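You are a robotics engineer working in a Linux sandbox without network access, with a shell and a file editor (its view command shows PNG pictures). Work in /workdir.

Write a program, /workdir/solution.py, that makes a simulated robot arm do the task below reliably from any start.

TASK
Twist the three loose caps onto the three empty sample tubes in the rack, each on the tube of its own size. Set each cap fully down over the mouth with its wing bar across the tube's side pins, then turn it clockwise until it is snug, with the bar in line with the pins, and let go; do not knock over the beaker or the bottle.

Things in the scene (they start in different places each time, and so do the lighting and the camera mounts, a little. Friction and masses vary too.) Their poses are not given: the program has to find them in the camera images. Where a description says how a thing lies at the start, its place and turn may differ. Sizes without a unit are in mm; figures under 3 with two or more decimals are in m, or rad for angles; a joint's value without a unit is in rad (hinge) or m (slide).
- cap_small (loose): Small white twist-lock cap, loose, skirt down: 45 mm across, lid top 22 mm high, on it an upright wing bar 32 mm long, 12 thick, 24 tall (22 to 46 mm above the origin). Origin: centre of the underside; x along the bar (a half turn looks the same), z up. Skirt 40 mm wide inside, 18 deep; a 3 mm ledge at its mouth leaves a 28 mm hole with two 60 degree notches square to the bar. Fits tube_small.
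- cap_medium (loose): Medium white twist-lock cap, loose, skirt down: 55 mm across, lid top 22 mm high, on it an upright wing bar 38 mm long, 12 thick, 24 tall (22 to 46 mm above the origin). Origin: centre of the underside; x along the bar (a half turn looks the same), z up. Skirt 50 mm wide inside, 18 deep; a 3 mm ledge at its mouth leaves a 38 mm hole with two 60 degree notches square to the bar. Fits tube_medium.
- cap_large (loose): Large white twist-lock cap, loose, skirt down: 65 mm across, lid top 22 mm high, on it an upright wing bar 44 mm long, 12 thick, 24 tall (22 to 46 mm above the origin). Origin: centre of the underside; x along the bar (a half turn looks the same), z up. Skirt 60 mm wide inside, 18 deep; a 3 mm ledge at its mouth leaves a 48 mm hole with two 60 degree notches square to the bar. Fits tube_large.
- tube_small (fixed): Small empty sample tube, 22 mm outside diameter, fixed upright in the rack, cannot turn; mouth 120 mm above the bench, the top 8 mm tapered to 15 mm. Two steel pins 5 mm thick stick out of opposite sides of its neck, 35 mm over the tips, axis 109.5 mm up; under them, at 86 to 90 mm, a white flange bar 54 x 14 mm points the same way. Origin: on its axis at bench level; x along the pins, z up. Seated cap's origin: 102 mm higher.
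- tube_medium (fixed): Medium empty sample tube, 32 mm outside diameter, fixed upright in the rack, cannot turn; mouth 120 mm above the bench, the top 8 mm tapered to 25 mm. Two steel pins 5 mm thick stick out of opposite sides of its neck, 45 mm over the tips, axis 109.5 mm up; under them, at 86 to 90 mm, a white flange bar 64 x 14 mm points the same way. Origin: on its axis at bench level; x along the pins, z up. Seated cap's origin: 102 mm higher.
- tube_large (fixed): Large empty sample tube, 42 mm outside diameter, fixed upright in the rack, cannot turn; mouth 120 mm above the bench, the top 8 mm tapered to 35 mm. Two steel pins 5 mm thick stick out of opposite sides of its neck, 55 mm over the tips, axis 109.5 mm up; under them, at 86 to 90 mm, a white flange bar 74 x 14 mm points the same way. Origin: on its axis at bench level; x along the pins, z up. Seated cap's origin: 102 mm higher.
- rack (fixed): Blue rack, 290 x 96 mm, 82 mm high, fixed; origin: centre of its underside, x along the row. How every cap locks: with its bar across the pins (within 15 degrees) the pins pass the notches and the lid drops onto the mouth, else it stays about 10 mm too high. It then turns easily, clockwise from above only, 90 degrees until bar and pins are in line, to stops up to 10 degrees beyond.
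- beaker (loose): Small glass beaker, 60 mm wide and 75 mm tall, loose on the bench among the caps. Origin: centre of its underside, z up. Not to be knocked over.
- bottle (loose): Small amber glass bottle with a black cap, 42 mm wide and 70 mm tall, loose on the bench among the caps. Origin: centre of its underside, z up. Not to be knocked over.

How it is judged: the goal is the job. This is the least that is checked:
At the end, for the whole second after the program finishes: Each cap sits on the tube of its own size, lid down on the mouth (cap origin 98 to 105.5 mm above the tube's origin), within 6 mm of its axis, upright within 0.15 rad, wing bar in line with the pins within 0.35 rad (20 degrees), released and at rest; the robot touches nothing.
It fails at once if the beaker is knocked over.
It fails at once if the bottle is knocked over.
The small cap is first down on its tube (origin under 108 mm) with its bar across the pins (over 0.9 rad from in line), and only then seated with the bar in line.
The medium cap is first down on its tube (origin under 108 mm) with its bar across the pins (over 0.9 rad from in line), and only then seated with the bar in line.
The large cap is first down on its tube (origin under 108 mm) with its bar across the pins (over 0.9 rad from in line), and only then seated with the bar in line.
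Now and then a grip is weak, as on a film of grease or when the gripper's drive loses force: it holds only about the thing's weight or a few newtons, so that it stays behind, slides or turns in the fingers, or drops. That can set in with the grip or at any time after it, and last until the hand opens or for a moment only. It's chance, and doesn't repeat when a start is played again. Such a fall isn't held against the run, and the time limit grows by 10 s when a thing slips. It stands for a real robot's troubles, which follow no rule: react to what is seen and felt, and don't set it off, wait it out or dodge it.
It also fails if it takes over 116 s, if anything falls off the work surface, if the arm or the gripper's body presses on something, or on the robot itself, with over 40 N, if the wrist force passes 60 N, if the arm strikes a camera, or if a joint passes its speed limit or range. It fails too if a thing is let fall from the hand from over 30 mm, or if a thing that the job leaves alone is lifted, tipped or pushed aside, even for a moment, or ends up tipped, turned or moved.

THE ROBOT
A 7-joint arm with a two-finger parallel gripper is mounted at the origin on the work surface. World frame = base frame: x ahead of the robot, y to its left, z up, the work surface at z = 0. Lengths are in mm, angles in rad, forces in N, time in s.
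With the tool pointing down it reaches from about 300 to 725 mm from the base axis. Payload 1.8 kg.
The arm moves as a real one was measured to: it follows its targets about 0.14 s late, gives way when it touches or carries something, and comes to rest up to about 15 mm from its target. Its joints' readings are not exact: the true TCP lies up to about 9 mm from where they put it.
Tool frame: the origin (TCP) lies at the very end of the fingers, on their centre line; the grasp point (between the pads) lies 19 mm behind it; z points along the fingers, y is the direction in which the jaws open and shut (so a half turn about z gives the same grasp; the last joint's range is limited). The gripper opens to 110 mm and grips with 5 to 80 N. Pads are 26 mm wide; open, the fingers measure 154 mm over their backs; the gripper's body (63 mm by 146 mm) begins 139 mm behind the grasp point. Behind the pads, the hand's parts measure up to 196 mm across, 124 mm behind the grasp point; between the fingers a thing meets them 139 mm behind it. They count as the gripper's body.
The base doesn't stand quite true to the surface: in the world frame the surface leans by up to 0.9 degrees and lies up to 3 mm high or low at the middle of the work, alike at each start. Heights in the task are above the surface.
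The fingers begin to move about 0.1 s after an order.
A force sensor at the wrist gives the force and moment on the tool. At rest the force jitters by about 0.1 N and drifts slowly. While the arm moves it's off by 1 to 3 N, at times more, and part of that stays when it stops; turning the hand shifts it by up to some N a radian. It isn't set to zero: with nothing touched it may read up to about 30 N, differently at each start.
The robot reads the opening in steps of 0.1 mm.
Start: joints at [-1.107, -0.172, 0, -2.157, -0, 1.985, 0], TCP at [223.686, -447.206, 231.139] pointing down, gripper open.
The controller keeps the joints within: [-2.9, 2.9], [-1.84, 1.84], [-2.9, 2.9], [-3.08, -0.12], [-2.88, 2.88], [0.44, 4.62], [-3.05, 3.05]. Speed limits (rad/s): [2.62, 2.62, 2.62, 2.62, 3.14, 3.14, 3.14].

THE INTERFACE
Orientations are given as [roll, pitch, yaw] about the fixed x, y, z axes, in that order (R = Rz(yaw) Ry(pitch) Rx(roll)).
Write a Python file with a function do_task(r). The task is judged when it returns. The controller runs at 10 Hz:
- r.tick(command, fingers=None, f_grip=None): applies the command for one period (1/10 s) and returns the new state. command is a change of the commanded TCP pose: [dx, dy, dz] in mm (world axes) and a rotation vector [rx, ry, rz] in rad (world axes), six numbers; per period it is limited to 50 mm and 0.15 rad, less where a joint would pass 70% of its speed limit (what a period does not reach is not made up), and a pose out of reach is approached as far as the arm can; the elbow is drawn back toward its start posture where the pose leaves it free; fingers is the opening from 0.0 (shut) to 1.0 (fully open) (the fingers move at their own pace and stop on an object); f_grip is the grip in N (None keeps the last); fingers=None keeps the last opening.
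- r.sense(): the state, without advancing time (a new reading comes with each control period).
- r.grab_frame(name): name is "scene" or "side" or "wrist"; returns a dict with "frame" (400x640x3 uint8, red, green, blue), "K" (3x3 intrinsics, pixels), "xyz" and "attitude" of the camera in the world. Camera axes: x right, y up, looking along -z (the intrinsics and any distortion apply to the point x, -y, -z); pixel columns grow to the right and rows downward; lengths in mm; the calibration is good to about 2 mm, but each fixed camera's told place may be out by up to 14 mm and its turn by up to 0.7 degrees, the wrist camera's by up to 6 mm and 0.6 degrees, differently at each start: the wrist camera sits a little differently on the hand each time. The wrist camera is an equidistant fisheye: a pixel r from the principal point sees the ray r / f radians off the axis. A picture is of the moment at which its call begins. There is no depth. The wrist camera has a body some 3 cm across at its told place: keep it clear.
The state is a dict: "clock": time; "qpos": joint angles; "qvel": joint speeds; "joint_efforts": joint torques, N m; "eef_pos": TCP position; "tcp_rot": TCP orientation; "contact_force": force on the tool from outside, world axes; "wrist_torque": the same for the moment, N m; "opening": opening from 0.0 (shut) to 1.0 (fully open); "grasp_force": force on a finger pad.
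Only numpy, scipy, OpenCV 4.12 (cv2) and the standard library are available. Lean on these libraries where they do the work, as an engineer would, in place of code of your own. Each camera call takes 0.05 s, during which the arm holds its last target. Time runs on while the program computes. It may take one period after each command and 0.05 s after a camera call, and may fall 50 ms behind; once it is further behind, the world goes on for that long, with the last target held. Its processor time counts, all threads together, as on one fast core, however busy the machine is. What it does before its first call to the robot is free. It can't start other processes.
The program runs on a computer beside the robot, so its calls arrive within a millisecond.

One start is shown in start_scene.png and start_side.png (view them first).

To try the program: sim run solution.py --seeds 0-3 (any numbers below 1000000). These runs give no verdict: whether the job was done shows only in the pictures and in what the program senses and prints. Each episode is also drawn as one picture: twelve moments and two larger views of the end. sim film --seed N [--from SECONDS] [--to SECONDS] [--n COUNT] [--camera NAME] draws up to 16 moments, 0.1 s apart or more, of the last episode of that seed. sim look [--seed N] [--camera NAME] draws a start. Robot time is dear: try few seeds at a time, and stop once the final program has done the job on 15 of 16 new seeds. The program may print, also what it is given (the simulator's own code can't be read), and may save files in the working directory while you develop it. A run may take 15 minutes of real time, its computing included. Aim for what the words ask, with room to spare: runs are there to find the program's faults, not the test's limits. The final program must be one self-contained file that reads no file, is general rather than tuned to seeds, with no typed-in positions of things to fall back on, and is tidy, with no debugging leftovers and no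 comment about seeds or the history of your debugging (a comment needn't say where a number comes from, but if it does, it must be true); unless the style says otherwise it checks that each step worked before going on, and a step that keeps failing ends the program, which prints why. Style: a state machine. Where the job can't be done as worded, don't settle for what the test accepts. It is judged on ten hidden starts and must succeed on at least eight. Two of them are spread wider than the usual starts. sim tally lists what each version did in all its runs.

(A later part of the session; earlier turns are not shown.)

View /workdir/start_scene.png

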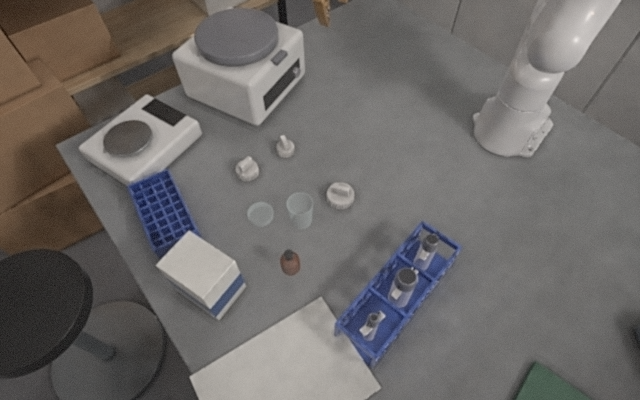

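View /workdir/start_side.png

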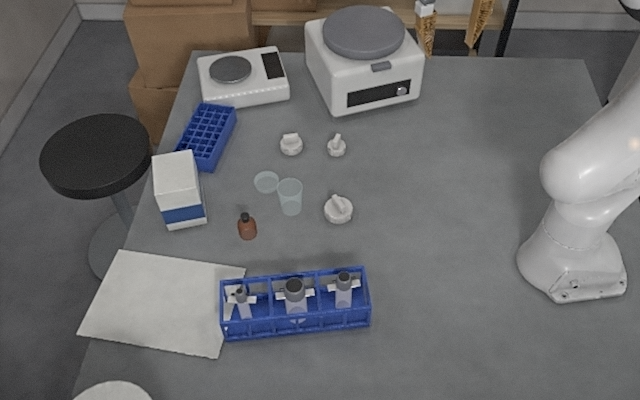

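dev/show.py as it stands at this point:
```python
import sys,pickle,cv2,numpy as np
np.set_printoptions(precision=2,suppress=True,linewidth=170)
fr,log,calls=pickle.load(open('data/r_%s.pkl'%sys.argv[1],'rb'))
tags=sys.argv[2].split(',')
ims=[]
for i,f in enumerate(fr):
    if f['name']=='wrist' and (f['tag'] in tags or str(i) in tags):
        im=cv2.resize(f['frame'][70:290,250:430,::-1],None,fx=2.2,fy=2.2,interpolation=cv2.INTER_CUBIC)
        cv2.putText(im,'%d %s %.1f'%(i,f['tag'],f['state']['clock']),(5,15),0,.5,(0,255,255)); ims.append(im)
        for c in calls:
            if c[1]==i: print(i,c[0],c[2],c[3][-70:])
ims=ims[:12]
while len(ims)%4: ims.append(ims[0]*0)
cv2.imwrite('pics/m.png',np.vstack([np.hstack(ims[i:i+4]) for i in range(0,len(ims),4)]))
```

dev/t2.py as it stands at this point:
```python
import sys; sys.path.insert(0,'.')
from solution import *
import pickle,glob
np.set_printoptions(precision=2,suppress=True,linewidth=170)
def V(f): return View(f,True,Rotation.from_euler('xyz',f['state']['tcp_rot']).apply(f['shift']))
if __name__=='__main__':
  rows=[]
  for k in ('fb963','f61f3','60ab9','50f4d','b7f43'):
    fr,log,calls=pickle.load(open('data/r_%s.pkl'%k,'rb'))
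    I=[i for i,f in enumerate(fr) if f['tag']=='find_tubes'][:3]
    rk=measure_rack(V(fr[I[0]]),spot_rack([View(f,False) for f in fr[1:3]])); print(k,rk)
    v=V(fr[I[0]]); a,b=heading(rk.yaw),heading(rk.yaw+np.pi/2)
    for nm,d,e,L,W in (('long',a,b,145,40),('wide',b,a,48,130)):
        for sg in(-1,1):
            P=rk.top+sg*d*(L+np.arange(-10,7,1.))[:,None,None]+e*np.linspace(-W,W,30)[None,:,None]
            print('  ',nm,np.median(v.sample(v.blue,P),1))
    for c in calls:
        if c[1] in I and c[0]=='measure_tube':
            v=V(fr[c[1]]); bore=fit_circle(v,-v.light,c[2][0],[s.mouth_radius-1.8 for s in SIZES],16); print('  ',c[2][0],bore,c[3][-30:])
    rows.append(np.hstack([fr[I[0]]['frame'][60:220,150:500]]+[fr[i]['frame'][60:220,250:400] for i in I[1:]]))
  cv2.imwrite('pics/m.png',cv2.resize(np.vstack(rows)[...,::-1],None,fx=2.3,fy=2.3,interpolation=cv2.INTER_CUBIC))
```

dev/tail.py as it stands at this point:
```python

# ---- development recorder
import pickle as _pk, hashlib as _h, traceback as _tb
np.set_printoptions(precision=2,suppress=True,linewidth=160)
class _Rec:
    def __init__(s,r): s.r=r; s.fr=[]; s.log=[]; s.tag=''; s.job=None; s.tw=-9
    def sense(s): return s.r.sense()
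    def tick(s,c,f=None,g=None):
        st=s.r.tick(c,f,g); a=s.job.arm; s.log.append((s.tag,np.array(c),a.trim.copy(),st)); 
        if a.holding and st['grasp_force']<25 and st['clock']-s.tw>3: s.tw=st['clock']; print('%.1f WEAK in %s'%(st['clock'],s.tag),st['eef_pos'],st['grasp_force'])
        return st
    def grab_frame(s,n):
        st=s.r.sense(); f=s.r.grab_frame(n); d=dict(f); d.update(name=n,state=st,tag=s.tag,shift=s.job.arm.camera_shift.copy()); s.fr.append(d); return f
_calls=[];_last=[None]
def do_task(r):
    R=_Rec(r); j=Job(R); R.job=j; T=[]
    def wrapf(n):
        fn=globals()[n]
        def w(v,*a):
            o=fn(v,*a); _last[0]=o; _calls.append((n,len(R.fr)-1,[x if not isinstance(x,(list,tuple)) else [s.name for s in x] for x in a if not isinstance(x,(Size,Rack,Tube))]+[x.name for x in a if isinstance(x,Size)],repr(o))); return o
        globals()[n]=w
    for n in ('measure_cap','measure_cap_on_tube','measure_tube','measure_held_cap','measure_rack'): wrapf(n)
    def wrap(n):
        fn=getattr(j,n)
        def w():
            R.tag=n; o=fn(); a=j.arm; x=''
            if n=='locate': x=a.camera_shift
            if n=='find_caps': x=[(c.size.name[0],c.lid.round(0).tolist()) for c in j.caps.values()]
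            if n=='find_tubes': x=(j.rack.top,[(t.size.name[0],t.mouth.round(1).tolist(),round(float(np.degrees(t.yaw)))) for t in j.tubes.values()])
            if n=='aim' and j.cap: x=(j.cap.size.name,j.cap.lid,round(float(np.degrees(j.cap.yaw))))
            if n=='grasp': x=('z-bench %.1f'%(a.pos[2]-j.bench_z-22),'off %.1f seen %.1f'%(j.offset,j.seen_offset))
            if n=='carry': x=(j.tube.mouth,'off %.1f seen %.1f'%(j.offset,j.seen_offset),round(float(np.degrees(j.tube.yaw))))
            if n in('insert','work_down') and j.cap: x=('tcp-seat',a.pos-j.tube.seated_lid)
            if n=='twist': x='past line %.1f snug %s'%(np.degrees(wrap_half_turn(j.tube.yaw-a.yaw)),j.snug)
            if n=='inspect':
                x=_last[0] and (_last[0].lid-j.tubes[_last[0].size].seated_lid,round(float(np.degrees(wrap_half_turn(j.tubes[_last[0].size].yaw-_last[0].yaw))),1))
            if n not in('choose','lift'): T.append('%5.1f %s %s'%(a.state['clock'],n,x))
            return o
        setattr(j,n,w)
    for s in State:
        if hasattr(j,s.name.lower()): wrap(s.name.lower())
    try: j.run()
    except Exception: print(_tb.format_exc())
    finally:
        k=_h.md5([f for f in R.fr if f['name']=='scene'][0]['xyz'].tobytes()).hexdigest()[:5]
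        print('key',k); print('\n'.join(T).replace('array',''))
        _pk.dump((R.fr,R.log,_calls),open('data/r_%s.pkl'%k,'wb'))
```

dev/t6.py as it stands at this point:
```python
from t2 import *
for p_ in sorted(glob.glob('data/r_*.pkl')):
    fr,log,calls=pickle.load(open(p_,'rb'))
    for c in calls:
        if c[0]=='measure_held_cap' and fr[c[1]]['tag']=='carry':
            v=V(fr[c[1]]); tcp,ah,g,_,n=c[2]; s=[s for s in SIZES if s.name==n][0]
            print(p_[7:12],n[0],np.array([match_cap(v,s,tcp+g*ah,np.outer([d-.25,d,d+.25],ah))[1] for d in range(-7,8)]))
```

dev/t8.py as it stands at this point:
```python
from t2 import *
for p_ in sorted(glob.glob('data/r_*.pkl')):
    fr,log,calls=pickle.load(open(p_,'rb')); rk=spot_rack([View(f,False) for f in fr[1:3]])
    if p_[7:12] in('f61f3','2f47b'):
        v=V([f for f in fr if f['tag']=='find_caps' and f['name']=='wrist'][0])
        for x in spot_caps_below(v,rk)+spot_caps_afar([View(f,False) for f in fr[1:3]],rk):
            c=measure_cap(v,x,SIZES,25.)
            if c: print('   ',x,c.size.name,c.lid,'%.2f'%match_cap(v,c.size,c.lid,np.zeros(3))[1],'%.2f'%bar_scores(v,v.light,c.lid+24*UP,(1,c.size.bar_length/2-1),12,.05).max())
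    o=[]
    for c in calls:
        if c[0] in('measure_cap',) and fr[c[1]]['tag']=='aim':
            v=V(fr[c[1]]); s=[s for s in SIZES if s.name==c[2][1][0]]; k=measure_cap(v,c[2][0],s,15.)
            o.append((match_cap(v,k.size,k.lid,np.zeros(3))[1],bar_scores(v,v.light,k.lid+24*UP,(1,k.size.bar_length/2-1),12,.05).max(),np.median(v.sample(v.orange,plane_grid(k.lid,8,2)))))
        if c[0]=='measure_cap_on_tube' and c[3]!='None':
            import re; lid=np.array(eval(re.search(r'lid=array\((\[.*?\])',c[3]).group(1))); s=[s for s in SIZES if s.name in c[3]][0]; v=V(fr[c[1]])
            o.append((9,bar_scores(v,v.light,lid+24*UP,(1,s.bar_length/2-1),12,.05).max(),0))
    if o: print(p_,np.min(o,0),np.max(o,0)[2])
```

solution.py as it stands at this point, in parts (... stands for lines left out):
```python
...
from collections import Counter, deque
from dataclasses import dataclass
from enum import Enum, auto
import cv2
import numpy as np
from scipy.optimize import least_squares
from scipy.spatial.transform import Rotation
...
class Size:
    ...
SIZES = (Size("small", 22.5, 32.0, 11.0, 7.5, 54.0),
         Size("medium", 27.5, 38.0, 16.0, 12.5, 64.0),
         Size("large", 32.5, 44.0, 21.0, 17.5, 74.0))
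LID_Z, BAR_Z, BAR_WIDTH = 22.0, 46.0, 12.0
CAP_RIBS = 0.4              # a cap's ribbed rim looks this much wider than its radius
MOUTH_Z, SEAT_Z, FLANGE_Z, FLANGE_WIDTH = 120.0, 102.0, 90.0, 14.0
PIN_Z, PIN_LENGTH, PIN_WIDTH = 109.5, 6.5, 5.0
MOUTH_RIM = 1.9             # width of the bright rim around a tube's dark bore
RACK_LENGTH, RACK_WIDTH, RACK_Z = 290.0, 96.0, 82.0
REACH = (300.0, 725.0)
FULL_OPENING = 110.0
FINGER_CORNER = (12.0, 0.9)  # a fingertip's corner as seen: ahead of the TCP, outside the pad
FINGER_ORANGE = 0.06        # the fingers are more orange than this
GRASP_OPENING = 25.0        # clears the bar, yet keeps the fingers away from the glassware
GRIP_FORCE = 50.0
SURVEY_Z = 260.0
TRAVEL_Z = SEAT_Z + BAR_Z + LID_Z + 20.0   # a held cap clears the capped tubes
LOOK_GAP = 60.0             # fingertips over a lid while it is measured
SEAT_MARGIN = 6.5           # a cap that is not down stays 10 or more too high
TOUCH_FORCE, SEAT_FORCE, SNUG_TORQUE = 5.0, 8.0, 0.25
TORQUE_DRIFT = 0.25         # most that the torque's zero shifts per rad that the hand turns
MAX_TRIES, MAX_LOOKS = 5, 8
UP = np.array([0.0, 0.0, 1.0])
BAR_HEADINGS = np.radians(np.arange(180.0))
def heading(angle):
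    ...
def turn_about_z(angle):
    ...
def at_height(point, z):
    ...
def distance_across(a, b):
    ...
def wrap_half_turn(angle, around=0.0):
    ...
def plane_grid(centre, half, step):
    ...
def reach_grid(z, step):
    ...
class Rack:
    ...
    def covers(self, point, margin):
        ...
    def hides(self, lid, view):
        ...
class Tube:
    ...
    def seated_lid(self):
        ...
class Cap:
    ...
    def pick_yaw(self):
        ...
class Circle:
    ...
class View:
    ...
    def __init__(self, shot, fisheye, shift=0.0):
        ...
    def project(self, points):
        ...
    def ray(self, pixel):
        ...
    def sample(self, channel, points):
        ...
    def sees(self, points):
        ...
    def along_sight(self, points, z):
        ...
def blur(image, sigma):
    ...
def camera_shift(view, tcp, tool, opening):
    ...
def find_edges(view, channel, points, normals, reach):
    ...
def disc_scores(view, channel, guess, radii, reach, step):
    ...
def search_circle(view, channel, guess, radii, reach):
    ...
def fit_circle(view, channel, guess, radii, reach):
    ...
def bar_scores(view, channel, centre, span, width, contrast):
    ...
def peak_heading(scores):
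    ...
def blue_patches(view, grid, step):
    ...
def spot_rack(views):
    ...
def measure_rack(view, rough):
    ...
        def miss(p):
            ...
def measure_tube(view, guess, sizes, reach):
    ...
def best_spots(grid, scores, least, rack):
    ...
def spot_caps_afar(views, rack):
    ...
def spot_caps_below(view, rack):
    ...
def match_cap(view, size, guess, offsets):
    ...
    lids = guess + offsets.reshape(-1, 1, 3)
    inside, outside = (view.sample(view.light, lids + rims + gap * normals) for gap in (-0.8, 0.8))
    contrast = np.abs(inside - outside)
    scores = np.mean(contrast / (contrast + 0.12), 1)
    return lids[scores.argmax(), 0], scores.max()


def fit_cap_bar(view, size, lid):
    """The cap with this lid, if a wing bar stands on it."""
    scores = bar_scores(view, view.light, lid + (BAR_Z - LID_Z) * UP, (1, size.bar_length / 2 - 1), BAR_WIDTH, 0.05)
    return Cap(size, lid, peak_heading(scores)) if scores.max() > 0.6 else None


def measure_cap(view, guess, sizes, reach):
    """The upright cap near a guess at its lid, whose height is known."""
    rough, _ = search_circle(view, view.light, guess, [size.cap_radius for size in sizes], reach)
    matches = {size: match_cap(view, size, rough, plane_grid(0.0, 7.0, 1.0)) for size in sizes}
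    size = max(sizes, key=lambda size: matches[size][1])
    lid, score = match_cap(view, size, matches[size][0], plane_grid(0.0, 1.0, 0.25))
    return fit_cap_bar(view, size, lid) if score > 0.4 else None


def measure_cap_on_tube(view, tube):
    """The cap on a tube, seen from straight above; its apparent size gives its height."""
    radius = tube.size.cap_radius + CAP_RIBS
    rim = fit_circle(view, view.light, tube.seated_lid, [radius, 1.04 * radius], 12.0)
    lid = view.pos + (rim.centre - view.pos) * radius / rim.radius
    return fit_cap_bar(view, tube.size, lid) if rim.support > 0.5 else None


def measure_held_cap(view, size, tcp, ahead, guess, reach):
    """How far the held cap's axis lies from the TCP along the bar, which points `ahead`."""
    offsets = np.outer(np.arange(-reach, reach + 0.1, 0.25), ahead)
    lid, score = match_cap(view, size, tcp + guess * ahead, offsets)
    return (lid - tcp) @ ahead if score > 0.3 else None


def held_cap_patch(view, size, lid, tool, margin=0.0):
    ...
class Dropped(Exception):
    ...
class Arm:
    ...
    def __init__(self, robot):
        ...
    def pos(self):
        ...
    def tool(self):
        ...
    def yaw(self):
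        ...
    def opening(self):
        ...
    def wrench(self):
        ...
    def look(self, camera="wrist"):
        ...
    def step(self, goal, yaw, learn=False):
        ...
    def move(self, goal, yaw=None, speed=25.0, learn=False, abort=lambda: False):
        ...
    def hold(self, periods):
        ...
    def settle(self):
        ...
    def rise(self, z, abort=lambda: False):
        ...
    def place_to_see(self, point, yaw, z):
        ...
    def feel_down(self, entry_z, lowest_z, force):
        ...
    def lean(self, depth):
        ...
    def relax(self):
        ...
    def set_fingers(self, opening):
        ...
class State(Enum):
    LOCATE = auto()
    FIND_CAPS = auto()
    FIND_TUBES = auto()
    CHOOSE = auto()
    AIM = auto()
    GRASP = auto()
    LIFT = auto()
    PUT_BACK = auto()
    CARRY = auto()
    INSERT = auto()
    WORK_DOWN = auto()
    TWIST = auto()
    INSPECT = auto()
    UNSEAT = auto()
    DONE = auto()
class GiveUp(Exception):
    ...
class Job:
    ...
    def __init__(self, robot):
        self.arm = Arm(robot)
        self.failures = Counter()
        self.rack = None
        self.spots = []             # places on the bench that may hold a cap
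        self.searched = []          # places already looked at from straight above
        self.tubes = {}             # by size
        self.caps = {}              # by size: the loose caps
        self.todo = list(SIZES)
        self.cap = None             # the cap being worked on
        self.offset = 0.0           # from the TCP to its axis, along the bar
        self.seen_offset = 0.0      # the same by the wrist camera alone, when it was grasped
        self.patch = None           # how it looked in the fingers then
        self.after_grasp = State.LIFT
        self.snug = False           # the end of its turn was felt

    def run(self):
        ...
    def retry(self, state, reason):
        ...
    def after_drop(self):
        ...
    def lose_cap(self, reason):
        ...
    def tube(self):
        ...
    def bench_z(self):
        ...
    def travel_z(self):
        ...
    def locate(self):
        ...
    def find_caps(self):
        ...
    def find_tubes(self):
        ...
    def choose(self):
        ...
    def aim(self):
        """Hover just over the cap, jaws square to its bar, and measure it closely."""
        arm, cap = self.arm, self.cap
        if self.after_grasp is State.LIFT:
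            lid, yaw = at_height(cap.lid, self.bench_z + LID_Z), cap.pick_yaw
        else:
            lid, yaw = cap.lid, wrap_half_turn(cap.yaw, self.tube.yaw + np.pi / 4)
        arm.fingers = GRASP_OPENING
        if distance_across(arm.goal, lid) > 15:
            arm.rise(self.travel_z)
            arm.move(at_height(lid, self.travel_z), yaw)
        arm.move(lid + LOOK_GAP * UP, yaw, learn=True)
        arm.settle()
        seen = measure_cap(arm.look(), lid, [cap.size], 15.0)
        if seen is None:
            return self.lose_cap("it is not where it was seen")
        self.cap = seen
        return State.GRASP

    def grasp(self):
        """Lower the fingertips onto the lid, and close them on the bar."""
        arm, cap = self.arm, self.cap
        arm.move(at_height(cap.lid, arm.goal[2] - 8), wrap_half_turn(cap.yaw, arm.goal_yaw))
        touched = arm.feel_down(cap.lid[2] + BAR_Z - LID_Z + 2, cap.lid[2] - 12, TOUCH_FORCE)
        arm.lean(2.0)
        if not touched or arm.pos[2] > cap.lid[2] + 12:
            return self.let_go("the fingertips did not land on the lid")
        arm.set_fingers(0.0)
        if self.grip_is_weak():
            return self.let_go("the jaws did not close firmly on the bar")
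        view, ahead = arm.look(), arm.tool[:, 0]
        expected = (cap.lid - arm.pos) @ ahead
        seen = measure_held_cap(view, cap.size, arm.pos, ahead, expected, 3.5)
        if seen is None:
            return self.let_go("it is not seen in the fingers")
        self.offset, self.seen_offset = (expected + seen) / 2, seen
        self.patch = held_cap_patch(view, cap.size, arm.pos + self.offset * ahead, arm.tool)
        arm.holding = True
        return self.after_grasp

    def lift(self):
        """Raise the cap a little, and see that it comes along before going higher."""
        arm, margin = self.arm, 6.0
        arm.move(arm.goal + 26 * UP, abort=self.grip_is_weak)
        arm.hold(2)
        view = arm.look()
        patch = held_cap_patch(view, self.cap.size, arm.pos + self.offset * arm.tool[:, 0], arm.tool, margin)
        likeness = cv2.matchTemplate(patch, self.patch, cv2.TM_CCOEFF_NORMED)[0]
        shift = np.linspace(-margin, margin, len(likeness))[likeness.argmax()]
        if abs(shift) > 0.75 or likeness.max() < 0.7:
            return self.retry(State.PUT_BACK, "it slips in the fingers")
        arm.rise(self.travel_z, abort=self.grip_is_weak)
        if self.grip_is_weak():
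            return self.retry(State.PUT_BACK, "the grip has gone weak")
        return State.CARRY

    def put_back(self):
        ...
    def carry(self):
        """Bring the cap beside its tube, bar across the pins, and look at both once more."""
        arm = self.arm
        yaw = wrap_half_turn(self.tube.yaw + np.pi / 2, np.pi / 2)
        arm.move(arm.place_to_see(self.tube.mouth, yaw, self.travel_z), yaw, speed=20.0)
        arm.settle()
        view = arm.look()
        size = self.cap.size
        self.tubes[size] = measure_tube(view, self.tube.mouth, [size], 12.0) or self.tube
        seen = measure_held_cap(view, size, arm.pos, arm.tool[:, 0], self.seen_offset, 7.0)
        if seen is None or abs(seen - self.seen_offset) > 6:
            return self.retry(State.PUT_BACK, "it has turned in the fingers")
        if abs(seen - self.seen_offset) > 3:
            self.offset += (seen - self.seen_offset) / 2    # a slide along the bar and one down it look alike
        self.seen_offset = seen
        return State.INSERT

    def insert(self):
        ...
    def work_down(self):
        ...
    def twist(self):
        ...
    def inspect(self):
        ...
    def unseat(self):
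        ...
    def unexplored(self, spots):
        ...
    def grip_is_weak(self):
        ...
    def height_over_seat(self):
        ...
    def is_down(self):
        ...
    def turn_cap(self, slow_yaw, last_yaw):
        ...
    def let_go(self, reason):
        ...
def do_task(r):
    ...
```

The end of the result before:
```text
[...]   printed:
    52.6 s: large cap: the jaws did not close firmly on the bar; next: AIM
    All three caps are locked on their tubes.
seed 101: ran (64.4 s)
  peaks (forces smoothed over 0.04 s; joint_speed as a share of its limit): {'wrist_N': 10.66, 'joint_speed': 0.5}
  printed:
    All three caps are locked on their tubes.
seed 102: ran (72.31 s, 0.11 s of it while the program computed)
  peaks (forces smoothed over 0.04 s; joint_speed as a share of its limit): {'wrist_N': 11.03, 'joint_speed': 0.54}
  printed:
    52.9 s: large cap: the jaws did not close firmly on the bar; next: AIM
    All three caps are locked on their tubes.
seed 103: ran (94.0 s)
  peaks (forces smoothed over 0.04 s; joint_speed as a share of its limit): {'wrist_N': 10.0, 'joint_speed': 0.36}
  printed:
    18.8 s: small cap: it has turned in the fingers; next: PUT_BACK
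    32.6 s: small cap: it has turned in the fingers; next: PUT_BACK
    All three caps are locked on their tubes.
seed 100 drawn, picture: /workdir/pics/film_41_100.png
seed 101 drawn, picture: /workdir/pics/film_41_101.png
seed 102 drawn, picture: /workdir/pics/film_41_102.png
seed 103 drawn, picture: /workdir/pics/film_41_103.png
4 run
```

```bash
cd /workdir; cat > dev/ends.py <<'E'
import sys,cv2,numpy as np,glob,re
ims=[]
for s in sys.argv[1:]:
    p=max(glob.glob('pics/film_*_%s.png'%s),key=lambda p:int(p.split('_')[1])); im=cv2.imread(p)[675:].copy()
    im=np.hstack([im[:300,130:500],im[90:390,700:1080]]); cv2.putText(im,s,(5,20),0,.7,(0,255,255),2); ims.append(cv2.resize(im,None,fx=1.25,fy=1.25,interpolation=cv2.INTER_CUBIC))
while len(ims)%2: ims.append(ims[0]*0)
cv2.imwrite('pics/ends.png',np.vstack([np.hstack(ims[i:i+2]) for i in range(0,len(ims),2)]))
E
python3 dev/ends.py 100 101 102 103
(cat solution.py; echo '
_J=Job
class Job(_J):
    def put_back(s): raise GiveUp("stop")
    def insert(s): raise GiveUp("stop")'; cat dev/tail.py) > dev/run.py; sim run dev/run.py --seeds 103 | tee dev/out.txt; k=$(grep key dev/out.txt | awk '{print $2}'); python3 dev/show.py $k aim,grasp,lift,carry; python3 dev/t6.py | grep $k
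```

View /workdir/pics/ends.png

View /workdir/pics/m.png

```text
seed 103: ran (20.15 s)
  peaks (forces smoothed over 0.04 s; joint_speed as a share of its limit): {'wrist_N': 7.52, 'joint_speed': 0.35}
  printed:
    18.8 s: small cap: it has turned in the fingers; next: PUT_BACK
    Giving up: stop.
    key 79801
      0.1 locate [ 2.83 -2.97 -0.59]
      2.1 find_caps [('l', [525.0, -229.0, 22.0]), ('m', [615.0, -122.0, 22.0]), ('s', [534.0, -53.0, 22.0])]
      8.0 find_tubes (([550.58, 136.5 ,  83.26]), [('m', [551.8, 135.8, 121.3], 23), ('l', [640.6, 159.0, 121.3], -10), ('s', [460.5, 114.9, 121.3], 18)])
     11.6 aim ('small', ([533.  , -50.11,  23.26]), -9)
     14.3 grasp ('z-bench 1.0', 'off -1.0 seen -0.1')
     18.8 carry (([460.58, 115.19, 121.26]), 'off -1.0 seen -0.1', 19)
seed 103 drawn, picture: /workdir/pics/film_42_103.png
1 run
7 measure_cap [array([533.75, -52.86,  23.26]), ['small'], 15.0] array([533.  , -50.11,  23.26]), yaw=np.float64(-0.15567450586772646))
8 measure_held_cap [array([534.84, -50.27,  24.26]), array([ 0.99, -0.15, -0.  ]), np.float64(-1.8357408806511164), 3.5, 'small'] np.float64(-0.08574088065122375)
10 measure_tube [array([460.48, 114.87, 121.26]), ['small'], 12.0] =array([460.58, 115.19, 121.26]), yaw=np.float64(0.32753028176863236))
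10 measure_held_cap [array([511.85,  48.94, 184.97]), array([-0.29,  0.96, -0.01]), np.float64(-0.08574088065122375), 7.0, 'small'] np.float64(-6.085740880651224)
79801 s [0.38 0.41 0.37 0.35 0.36 0.34 0.33 0.35 0.3  0.28 0.27 0.22 0.2  0.16 0.15]
```

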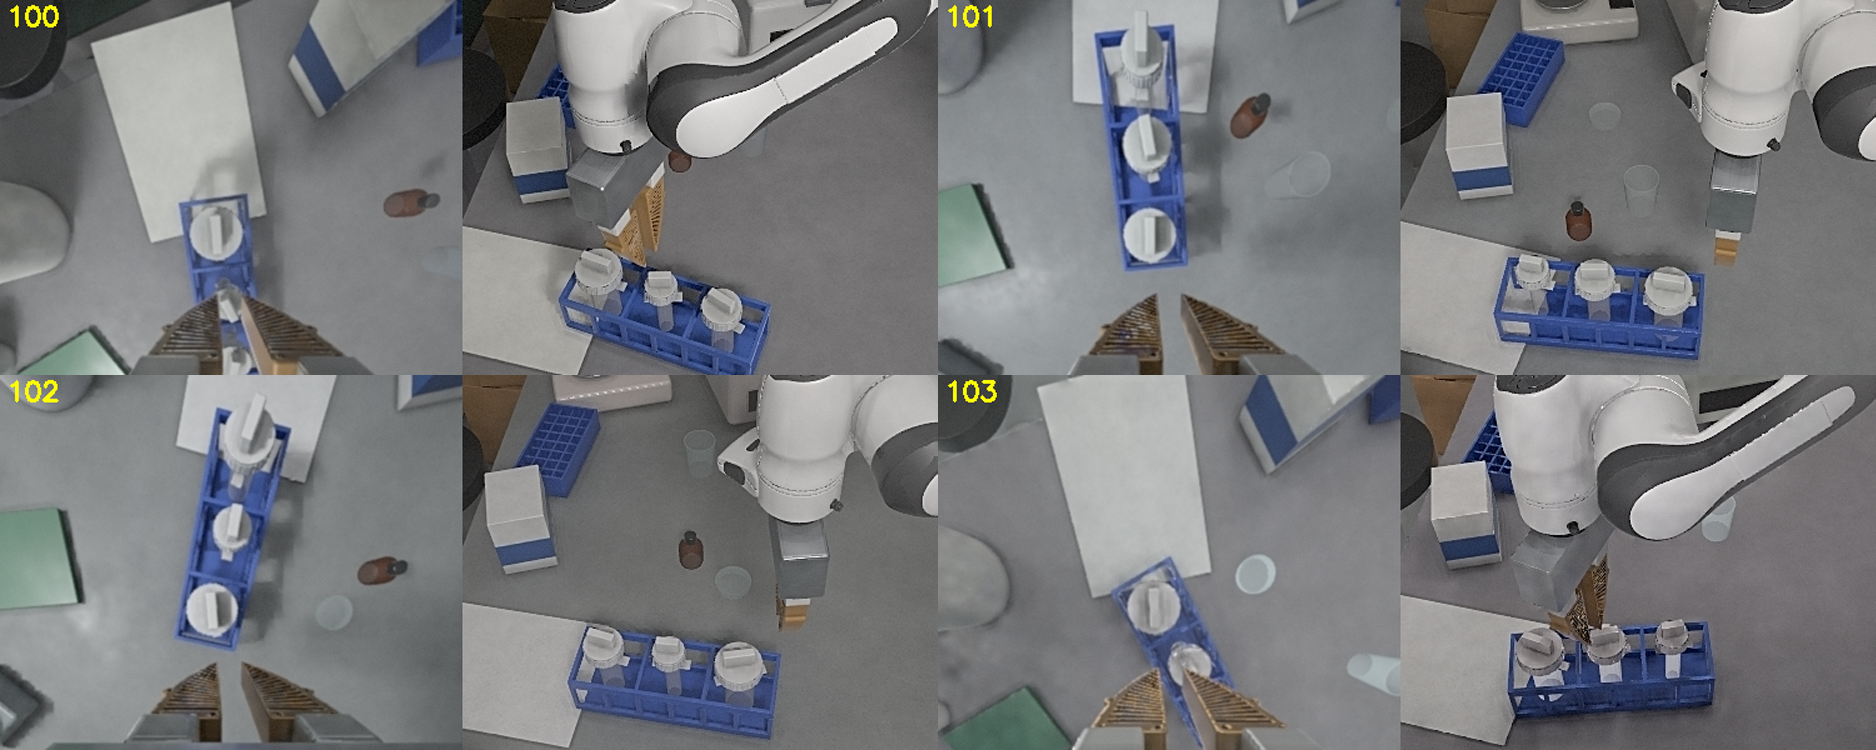

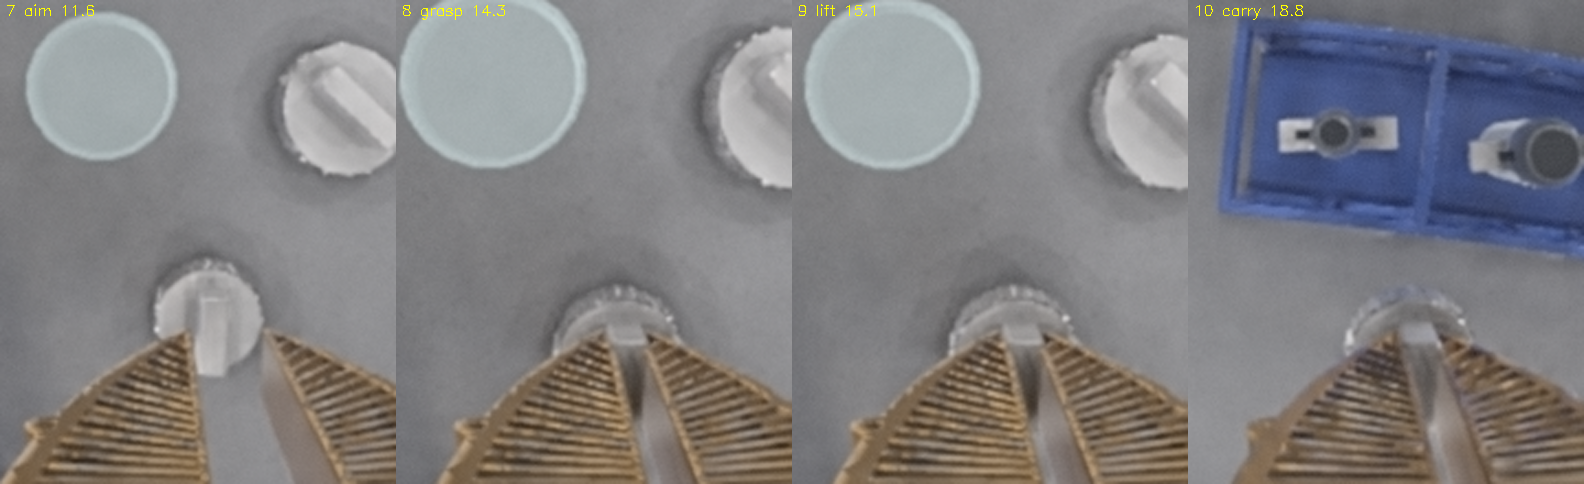

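```bash
cd /workdir; python3 - <<'E'
s=open('solution.py').read()
def rep(a,b,n=1):
    global s
    assert s.count(a)>=1,a
    s=s.replace(a,b)
def between(a,b,new):
    global s
    i=s.index(a); j=s.index(b,i); s=s[:i]+new+s[j:]
rep('''    """How far the held cap's axis lies from the TCP along the bar, which points `ahead`."""''','''    """How far the held cap's axis lies from the TCP along the bar, which points `ahead`, and the score."""''')
rep("    return (lid - tcp) @ ahead if score > 0.3 else None","    return (lid - tcp) @ ahead, score")
between("        seen = measure_held_cap(view, cap.size","        self.patch = ",'''        seen, score = measure_held_cap(view, cap.size, arm.pos, ahead, expected, 3.5)
        self.offset = (expected + seen) / 2 if score > 0.4 else expected
''')
between("        seen = measure_held_cap(view, size","        return State.INSERT",'''        in_place, anywhere = (measure_held_cap(view, size, arm.pos, arm.tool[:, 0], self.offset, reach)[1]
                              for reach in (3.0, 9.0))
        if anywhere > in_place + 0.13:
            return self.retry(State.PUT_BACK, "it has shifted in the fingers")
''')
rep("        self.seen_offset = 0.0      # the same by the wrist camera alone, when it was grasped\n","")
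rep("# how it looked in the fingers then","# how it looked in the fingers when it was grasped")
rep("likeness.max() < 0.7","likeness.max() < 0.6")
open('solution.py','w').write(s)
t=open('dev/tail.py').read()
t=t.replace("'off %.1f seen %.1f'%(j.offset,j.seen_offset)","'off %.1f'%j.offset")
open('dev/tail.py','w').write(t)
E
cat > dev/t9.py <<'E'
from t2 import *
for p_ in sorted(glob.glob('data/r_*.pkl')):
    fr,log,calls=pickle.load(open(p_,'rb')); o=p_[7:12]
    for c in calls:
        if c[0]=='measure_held_cap':
            f=fr[c[1]]; v=V(f); tcp,ah,g,_,n=c[2]; s=[s for s in SIZES if s.name==n][0]; R=lambda f:Rotation.from_euler('xyz',f['state']['tcp_rot']).as_matrix()
            if f['tag']=='grasp':
                x,sc=measure_held_cap(v,s,tcp,ah,g,3.5); off=(x+g)/2; o+=' | %s %.2f'%(n[0],sc)
                if c[1]+1<len(fr) and fr[c[1]+1]['tag']=='lift':
                    h=fr[c[1]+1]; m=cv2.matchTemplate(held_cap_patch(V(h),s,h['state']['eef_pos']+off*R(h)[:,0],R(h),6.),held_cap_patch(v,s,tcp+off*ah,R(f)),cv2.TM_CCOEFF_NORMED)[0]; o+=' ncc %.2f %+.1f'%(m.max(),m.argmax()/2-6)
            else: o+=' d %.2f'%(measure_held_cap(v,s,tcp,ah,off,9)[1]-measure_held_cap(v,s,tcp,ah,off,3)[1])
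    print(o)
E
python3 dev/t9.py; sim run solution.py --seeds 200-203
```

```text
10e72 | s 0.47 ncc 0.95 +0.0 d 0.00 | m 0.54 ncc 0.94 +0.0 d 0.00 | l 0.54 ncc 0.95 +0.0 d 0.00
2f47b | l 0.58 ncc 0.99 +0.0 | l 0.58 ncc 0.98 +0.0 d 0.00 | s 0.47 ncc 0.95 +0.5 | s 0.49 ncc 0.99 +0.0 d 0.00 | m 0.61 ncc 0.95 +0.0 d 0.00
41462 | l 0.53 ncc 0.95 +0.0 d 0.00 | s 0.49 ncc 0.92 +0.0 | s 0.48 ncc 0.94 +0.0 d 0.00 | m 0.53 ncc 0.95 +0.0 d 0.00
4cbdb | m 0.58 ncc 0.98 +0.0 d 0.00 | m 0.57 ncc 0.98 +0.0 d 0.00 | s 0.51 ncc 0.99 +0.0 d 0.00 | l 0.68 ncc 0.94 +0.5 d 0.00
50f4d
60ab9
79801 | s 0.50 ncc 0.96 +0.0 d 0.07
adafd | m 0.52 ncc 0.98 +0.0 | m 0.52 ncc 0.93 +0.0 d 0.00 | m 0.40 d 0.00 | m 0.53 ncc 0.96 +0.0 d 0.00 | s 0.53 ncc 0.97 +0.0 d 0.00 d 0.00 | l 0.58 ncc 0.93 +0.0 d 0.00
b7f43
bb1f1 | l 0.59 ncc 0.95 +0.0 d 0.00 | m 0.53 ncc 0.98 +0.0 | m 0.56 ncc 0.92 +0.0 d 0.00 | s 0.50 ncc 0.96 +0.0 d 0.01
eba48 | s 0.45 ncc 0.95 +0.0 d 0.00 | s 0.54 | l 0.54 ncc 0.96 +0.0 d 0.00 | m 0.51 ncc 0.99 +0.0 | m 0.50 ncc 0.97 +0.0 d 0.00 | m 0.53
f61f3
fb963
seed 200: ran (66.3 s)
  peaks (forces smoothed over 0.04 s; joint_speed as a share of its limit): {'wrist_N': 11.68, 'joint_speed': 0.52}
  printed:
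    All three caps are locked on their tubes.
seed 201: ran (68.5 s)
  peaks (forces smoothed over 0.04 s; joint_speed as a share of its limit): {'wrist_N': 10.64, 'joint_speed': 0.35}
  printed:
    All three caps are locked on their tubes.
seed 202: ran (31.2 s)
  peaks (forces smoothed over 0.04 s; joint_speed as a share of its limit): {'wrist_N': 1.27, 'joint_speed': 0.36}
  printed:
    11.4 s: small cap: it is not where it was seen; next: FIND_CAPS
    16.1 s: small cap: it is not where it was seen; next: FIND_CAPS
    20.6 s: small cap: it is not where it was seen; next: FIND_CAPS
    25.2 s: small cap: it is not where it was seen; next: FIND_CAPS
    Giving up: small cap: it is not where it was seen, 5 times.
seed 203: ran (67.86 s, 0.11 s of it while the program computed)
  peaks (forces smoothed over 0.04 s; joint_speed as a share of its limit): {'wrist_N': 11.81, 'joint_speed': 0.32}
  printed:
    All three caps are locked on their tubes.
seed 200 drawn, picture: /workdir/pics/film_46_200.png
seed 201 drawn, picture: /workdir/pics/film_46_201.png
seed 202 drawn, picture: /workdir/pics/film_46_202.png
seed 203 drawn, picture: /workdir/pics/film_46_203.png
4 run
```

```bash
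cd /workdir; (cat solution.py; echo '
_J=Job
class Job(_J):
    def lose_cap(s,r): raise GiveUp("stop")'; cat dev/tail.py) > dev/run.py; sim run dev/run.py --seeds 202 | tee dev/out.txt; k=$(grep key dev/out.txt | awk '{print $2}'); python3 dev/show.py $k aim,find_caps
cat > dev/t10.py <<'E'
from t2 import *
fr,log,calls=pickle.load(open('data/r_%s.pkl'%sys.argv[1],'rb'))
c=calls[-1]; v=V(fr[c[1]]); s=[s for s in SIZES if s.name==c[2][1][0]][0]; g=c[2][0]
r,_=search_circle(v,v.light,g,[s.cap_radius],15); print(g,r)
l,sc=match_cap(v,s,r,plane_grid(0.,7,1)); print(l,sc); l,sc=match_cap(v,s,l,plane_grid(0.,1,.25)); print(l,sc)
b=bar_scores(v,v.light,l+24*UP,(1,s.bar_length/2-1),12,.05); print(b.max(),b.argmax())
print(match_cap(v,s,g,plane_grid(0.,10,1)))
cv2.imwrite('pics/m2.png',cv2.resize(fr[c[1]]['frame'][160:270,280:390,::-1],None,fx=6,fy=6,interpolation=cv2.INTER_CUBIC))
E
python3 dev/t10.py $k
```

View /workdir/pics/m.png

View /workdir/pics/m2.png

```text
seed 202: ran (12.8 s)
  peaks (forces smoothed over 0.04 s; joint_speed as a share of its limit): {'wrist_N': 1.27, 'joint_speed': 0.36}
  printed:
    Giving up: stop.
    key 3c950
      0.1 locate [ 4.56  2.08 -3.05]
      2.1 find_caps [('l', [608.0, -223.0, 22.0]), ('m', [456.0, -364.0, 22.0]), ('s', [469.0, 3.0, 22.0])]
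      7.8 find_tubes (([551.88, 151.17,  84.61]), [('s', [546.6, 155.4, 122.6], 23), ('l', [645.2, 158.1, 122.6], 4), ('m', [453.2, 140.7, 122.6], 20)])
seed 202 drawn, picture: /workdir/pics/film_47_202.png
1 run
3 measure_cap [array([ 606.67, -222.72,   22.  ]), ['small', 'medium', 'large'], 25.0] ray([ 607.92, -223.22,   22.  ]), yaw=np.float64(-0.9299146876206037))
3 measure_cap [array([ 456.67, -362.72,   22.  ]), ['small', 'medium', 'large'], 25.0] ay([ 455.92, -363.97,   22.  ]), yaw=np.float64(0.020144202238377547))
3 measure_cap [array([468.67,   1.28,  22.  ]), ['small', 'medium', 'large'], 25.0] =array([469.17,   3.03,  22.  ]), yaw=np.float64(-0.2264146533699397))
7 measure_cap [array([469.17,   3.03,  24.61]), ['small'], 15.0] None
[469.17   3.03  24.61] [469.17   6.03  24.61]
[469.17   5.03  24.61] 0.5766868
[469.17   5.28  24.61] 0.5806819
0.5179161 164
(array([469.17,   5.03,  24.61]), np.float32(0.5698002))
```

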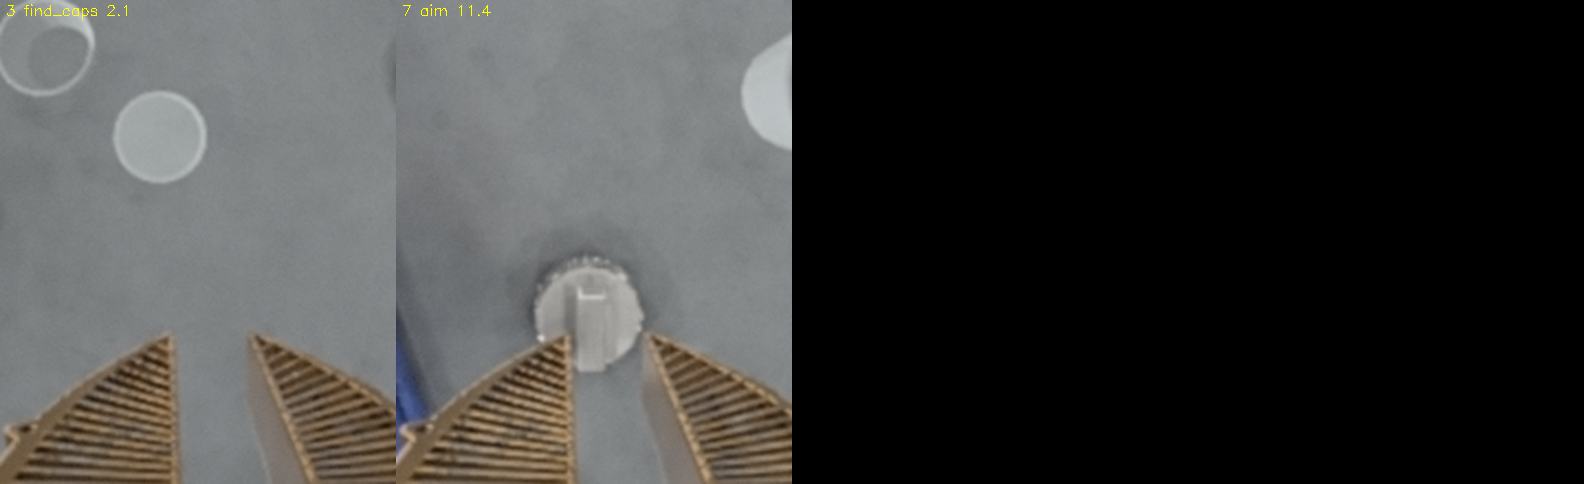

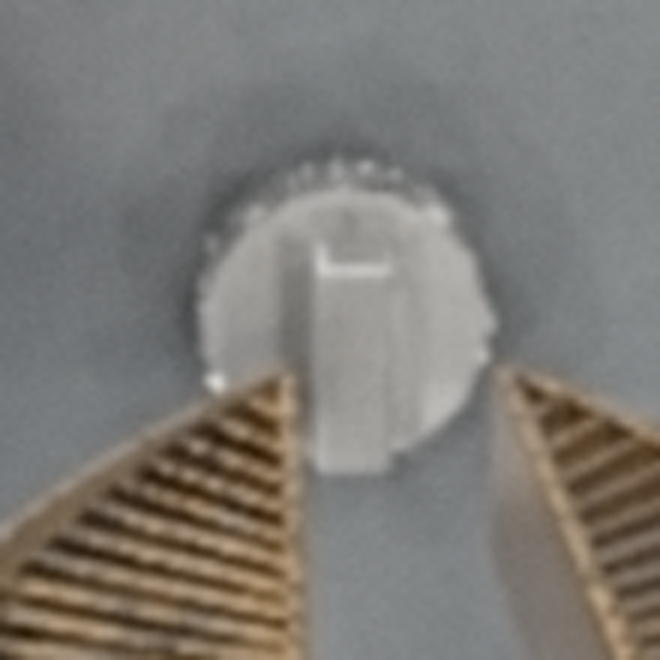

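```bash
cd /workdir; python3 - <<'E'
s=open('solution.py').read()
def rep(a,b,n=1):
    global s
    assert s.count(a)>=1,a
    s=s.replace(a,b)
def between(a,b,new):
    global s
    i=s.index(a); j=s.index(b,i); s=s[:i]+new+s[j:]
between("def fit_cap_bar","    \"\"\"The upright cap near",'''def fit_cap_bar(view, size, lid, likely_yaw):
    """The cap with this lid, if a wing bar stands on it. A faint one will do at its likely heading."""
    top = lid + (BAR_Z - LID_Z) * UP
    scores = bar_scores(view, view.light, top, (1, size.bar_length / 2 - 1), BAR_WIDTH, 0.05)
    if likely_yaw is not None:
        scores = scores + 0.2 * (np.abs(wrap_half_turn(BAR_HEADINGS - likely_yaw)) < 0.35)
    return Cap(size, lid, peak_heading(scores)) if scores.max() > 0.45 else None


def measure_cap(view, guess, sizes, reach, likely_yaw=None):
''')
rep("fit_cap_bar(view, size, lid) if","fit_cap_bar(view, size, lid, likely_yaw) if")
rep("fit_cap_bar(view, tube.size, lid) if","fit_cap_bar(view, tube.size, lid, tube.yaw) if")
rep("[cap.size], 15.0)","[cap.size], 15.0, cap.yaw)")
open('solution.py','w').write(s)
E
cat > dev/t11.py <<'E'
from t2 import *
pos=[];neg=[]
for p_ in sorted(glob.glob('data/r_*.pkl')):
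    fr,log,calls=pickle.load(open(p_,'rb')); vs=[View(f,False) for f in fr[1:3]]; rk=spot_rack(vs)
    import re
    true=[np.array(eval(re.search(r'lid=array\((\[.*?\])',c[3]).group(1))) for c in calls if c[0]=='measure_cap' and c[3]!='None']
    for f in [f for f in fr if f['tag']=='find_caps' and f['name']=='wrist'][:3 if 'b7f43' in p_ else 1]:
        v=V(f)
        for x in spot_caps_below(v,rk)+spot_caps_afar(vs,rk):
            r,_=search_circle(v,v.light,x,[s.cap_radius for s in SIZES],25); M={s:match_cap(v,s,r,plane_grid(0.,7,1)) for s in SIZES}; s=max(M,key=lambda s:M[s][1]); l,sc=match_cap(v,s,M[s][0],plane_grid(0.,1,.25))
            b=bar_scores(v,v.light,l+24*UP,(1,s.bar_length/2-1),12,.05).max()
            if rk.hides(l,v): 
                if min(distance_across(l,t) for t in true)<8: print('true hidden',p_,l)
                continue
            (pos if min(distance_across(l,t) for t in true)<8 else neg).append((sc,b))
pos,neg=np.array(pos),np.array(neg)
print(len(pos),np.sort(pos[:,0])[:8],np.sort(pos[:,1])[:8]); print(len(neg),neg[np.argsort(-np.minimum(neg[:,0]/.4,neg[:,1]/.45))][:10].T)
fr,log,calls=pickle.load(open('data/r_3c950.pkl','rb')); print(measure_cap(V(fr[7]),calls[-1][2][0],SIZES[:1],15.,-.226))
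E
python3 dev/t11.py
```

```text
90 [0.33 0.34 0.41 0.41 0.43 0.43 0.45 0.45] [0.15 0.26 0.65 0.66 0.71 0.9  0.91 0.91]
78 [[0.57 0.35 0.31 0.3  0.31 0.27 0.31 0.26 0.26 0.26]
 [0.53 0.38 0.53 0.49 0.32 0.34 0.3  0.3  0.49 0.49]]
Cap(size=Size(name='small', cap_radius=22.5, bar_length=32.0, tube_radius=11.0, mouth_radius=7.5, flange_length=54.0), lid=array([469.17,   5.28,  24.61]), yaw=np.float64(-0.2324399205623512))
```

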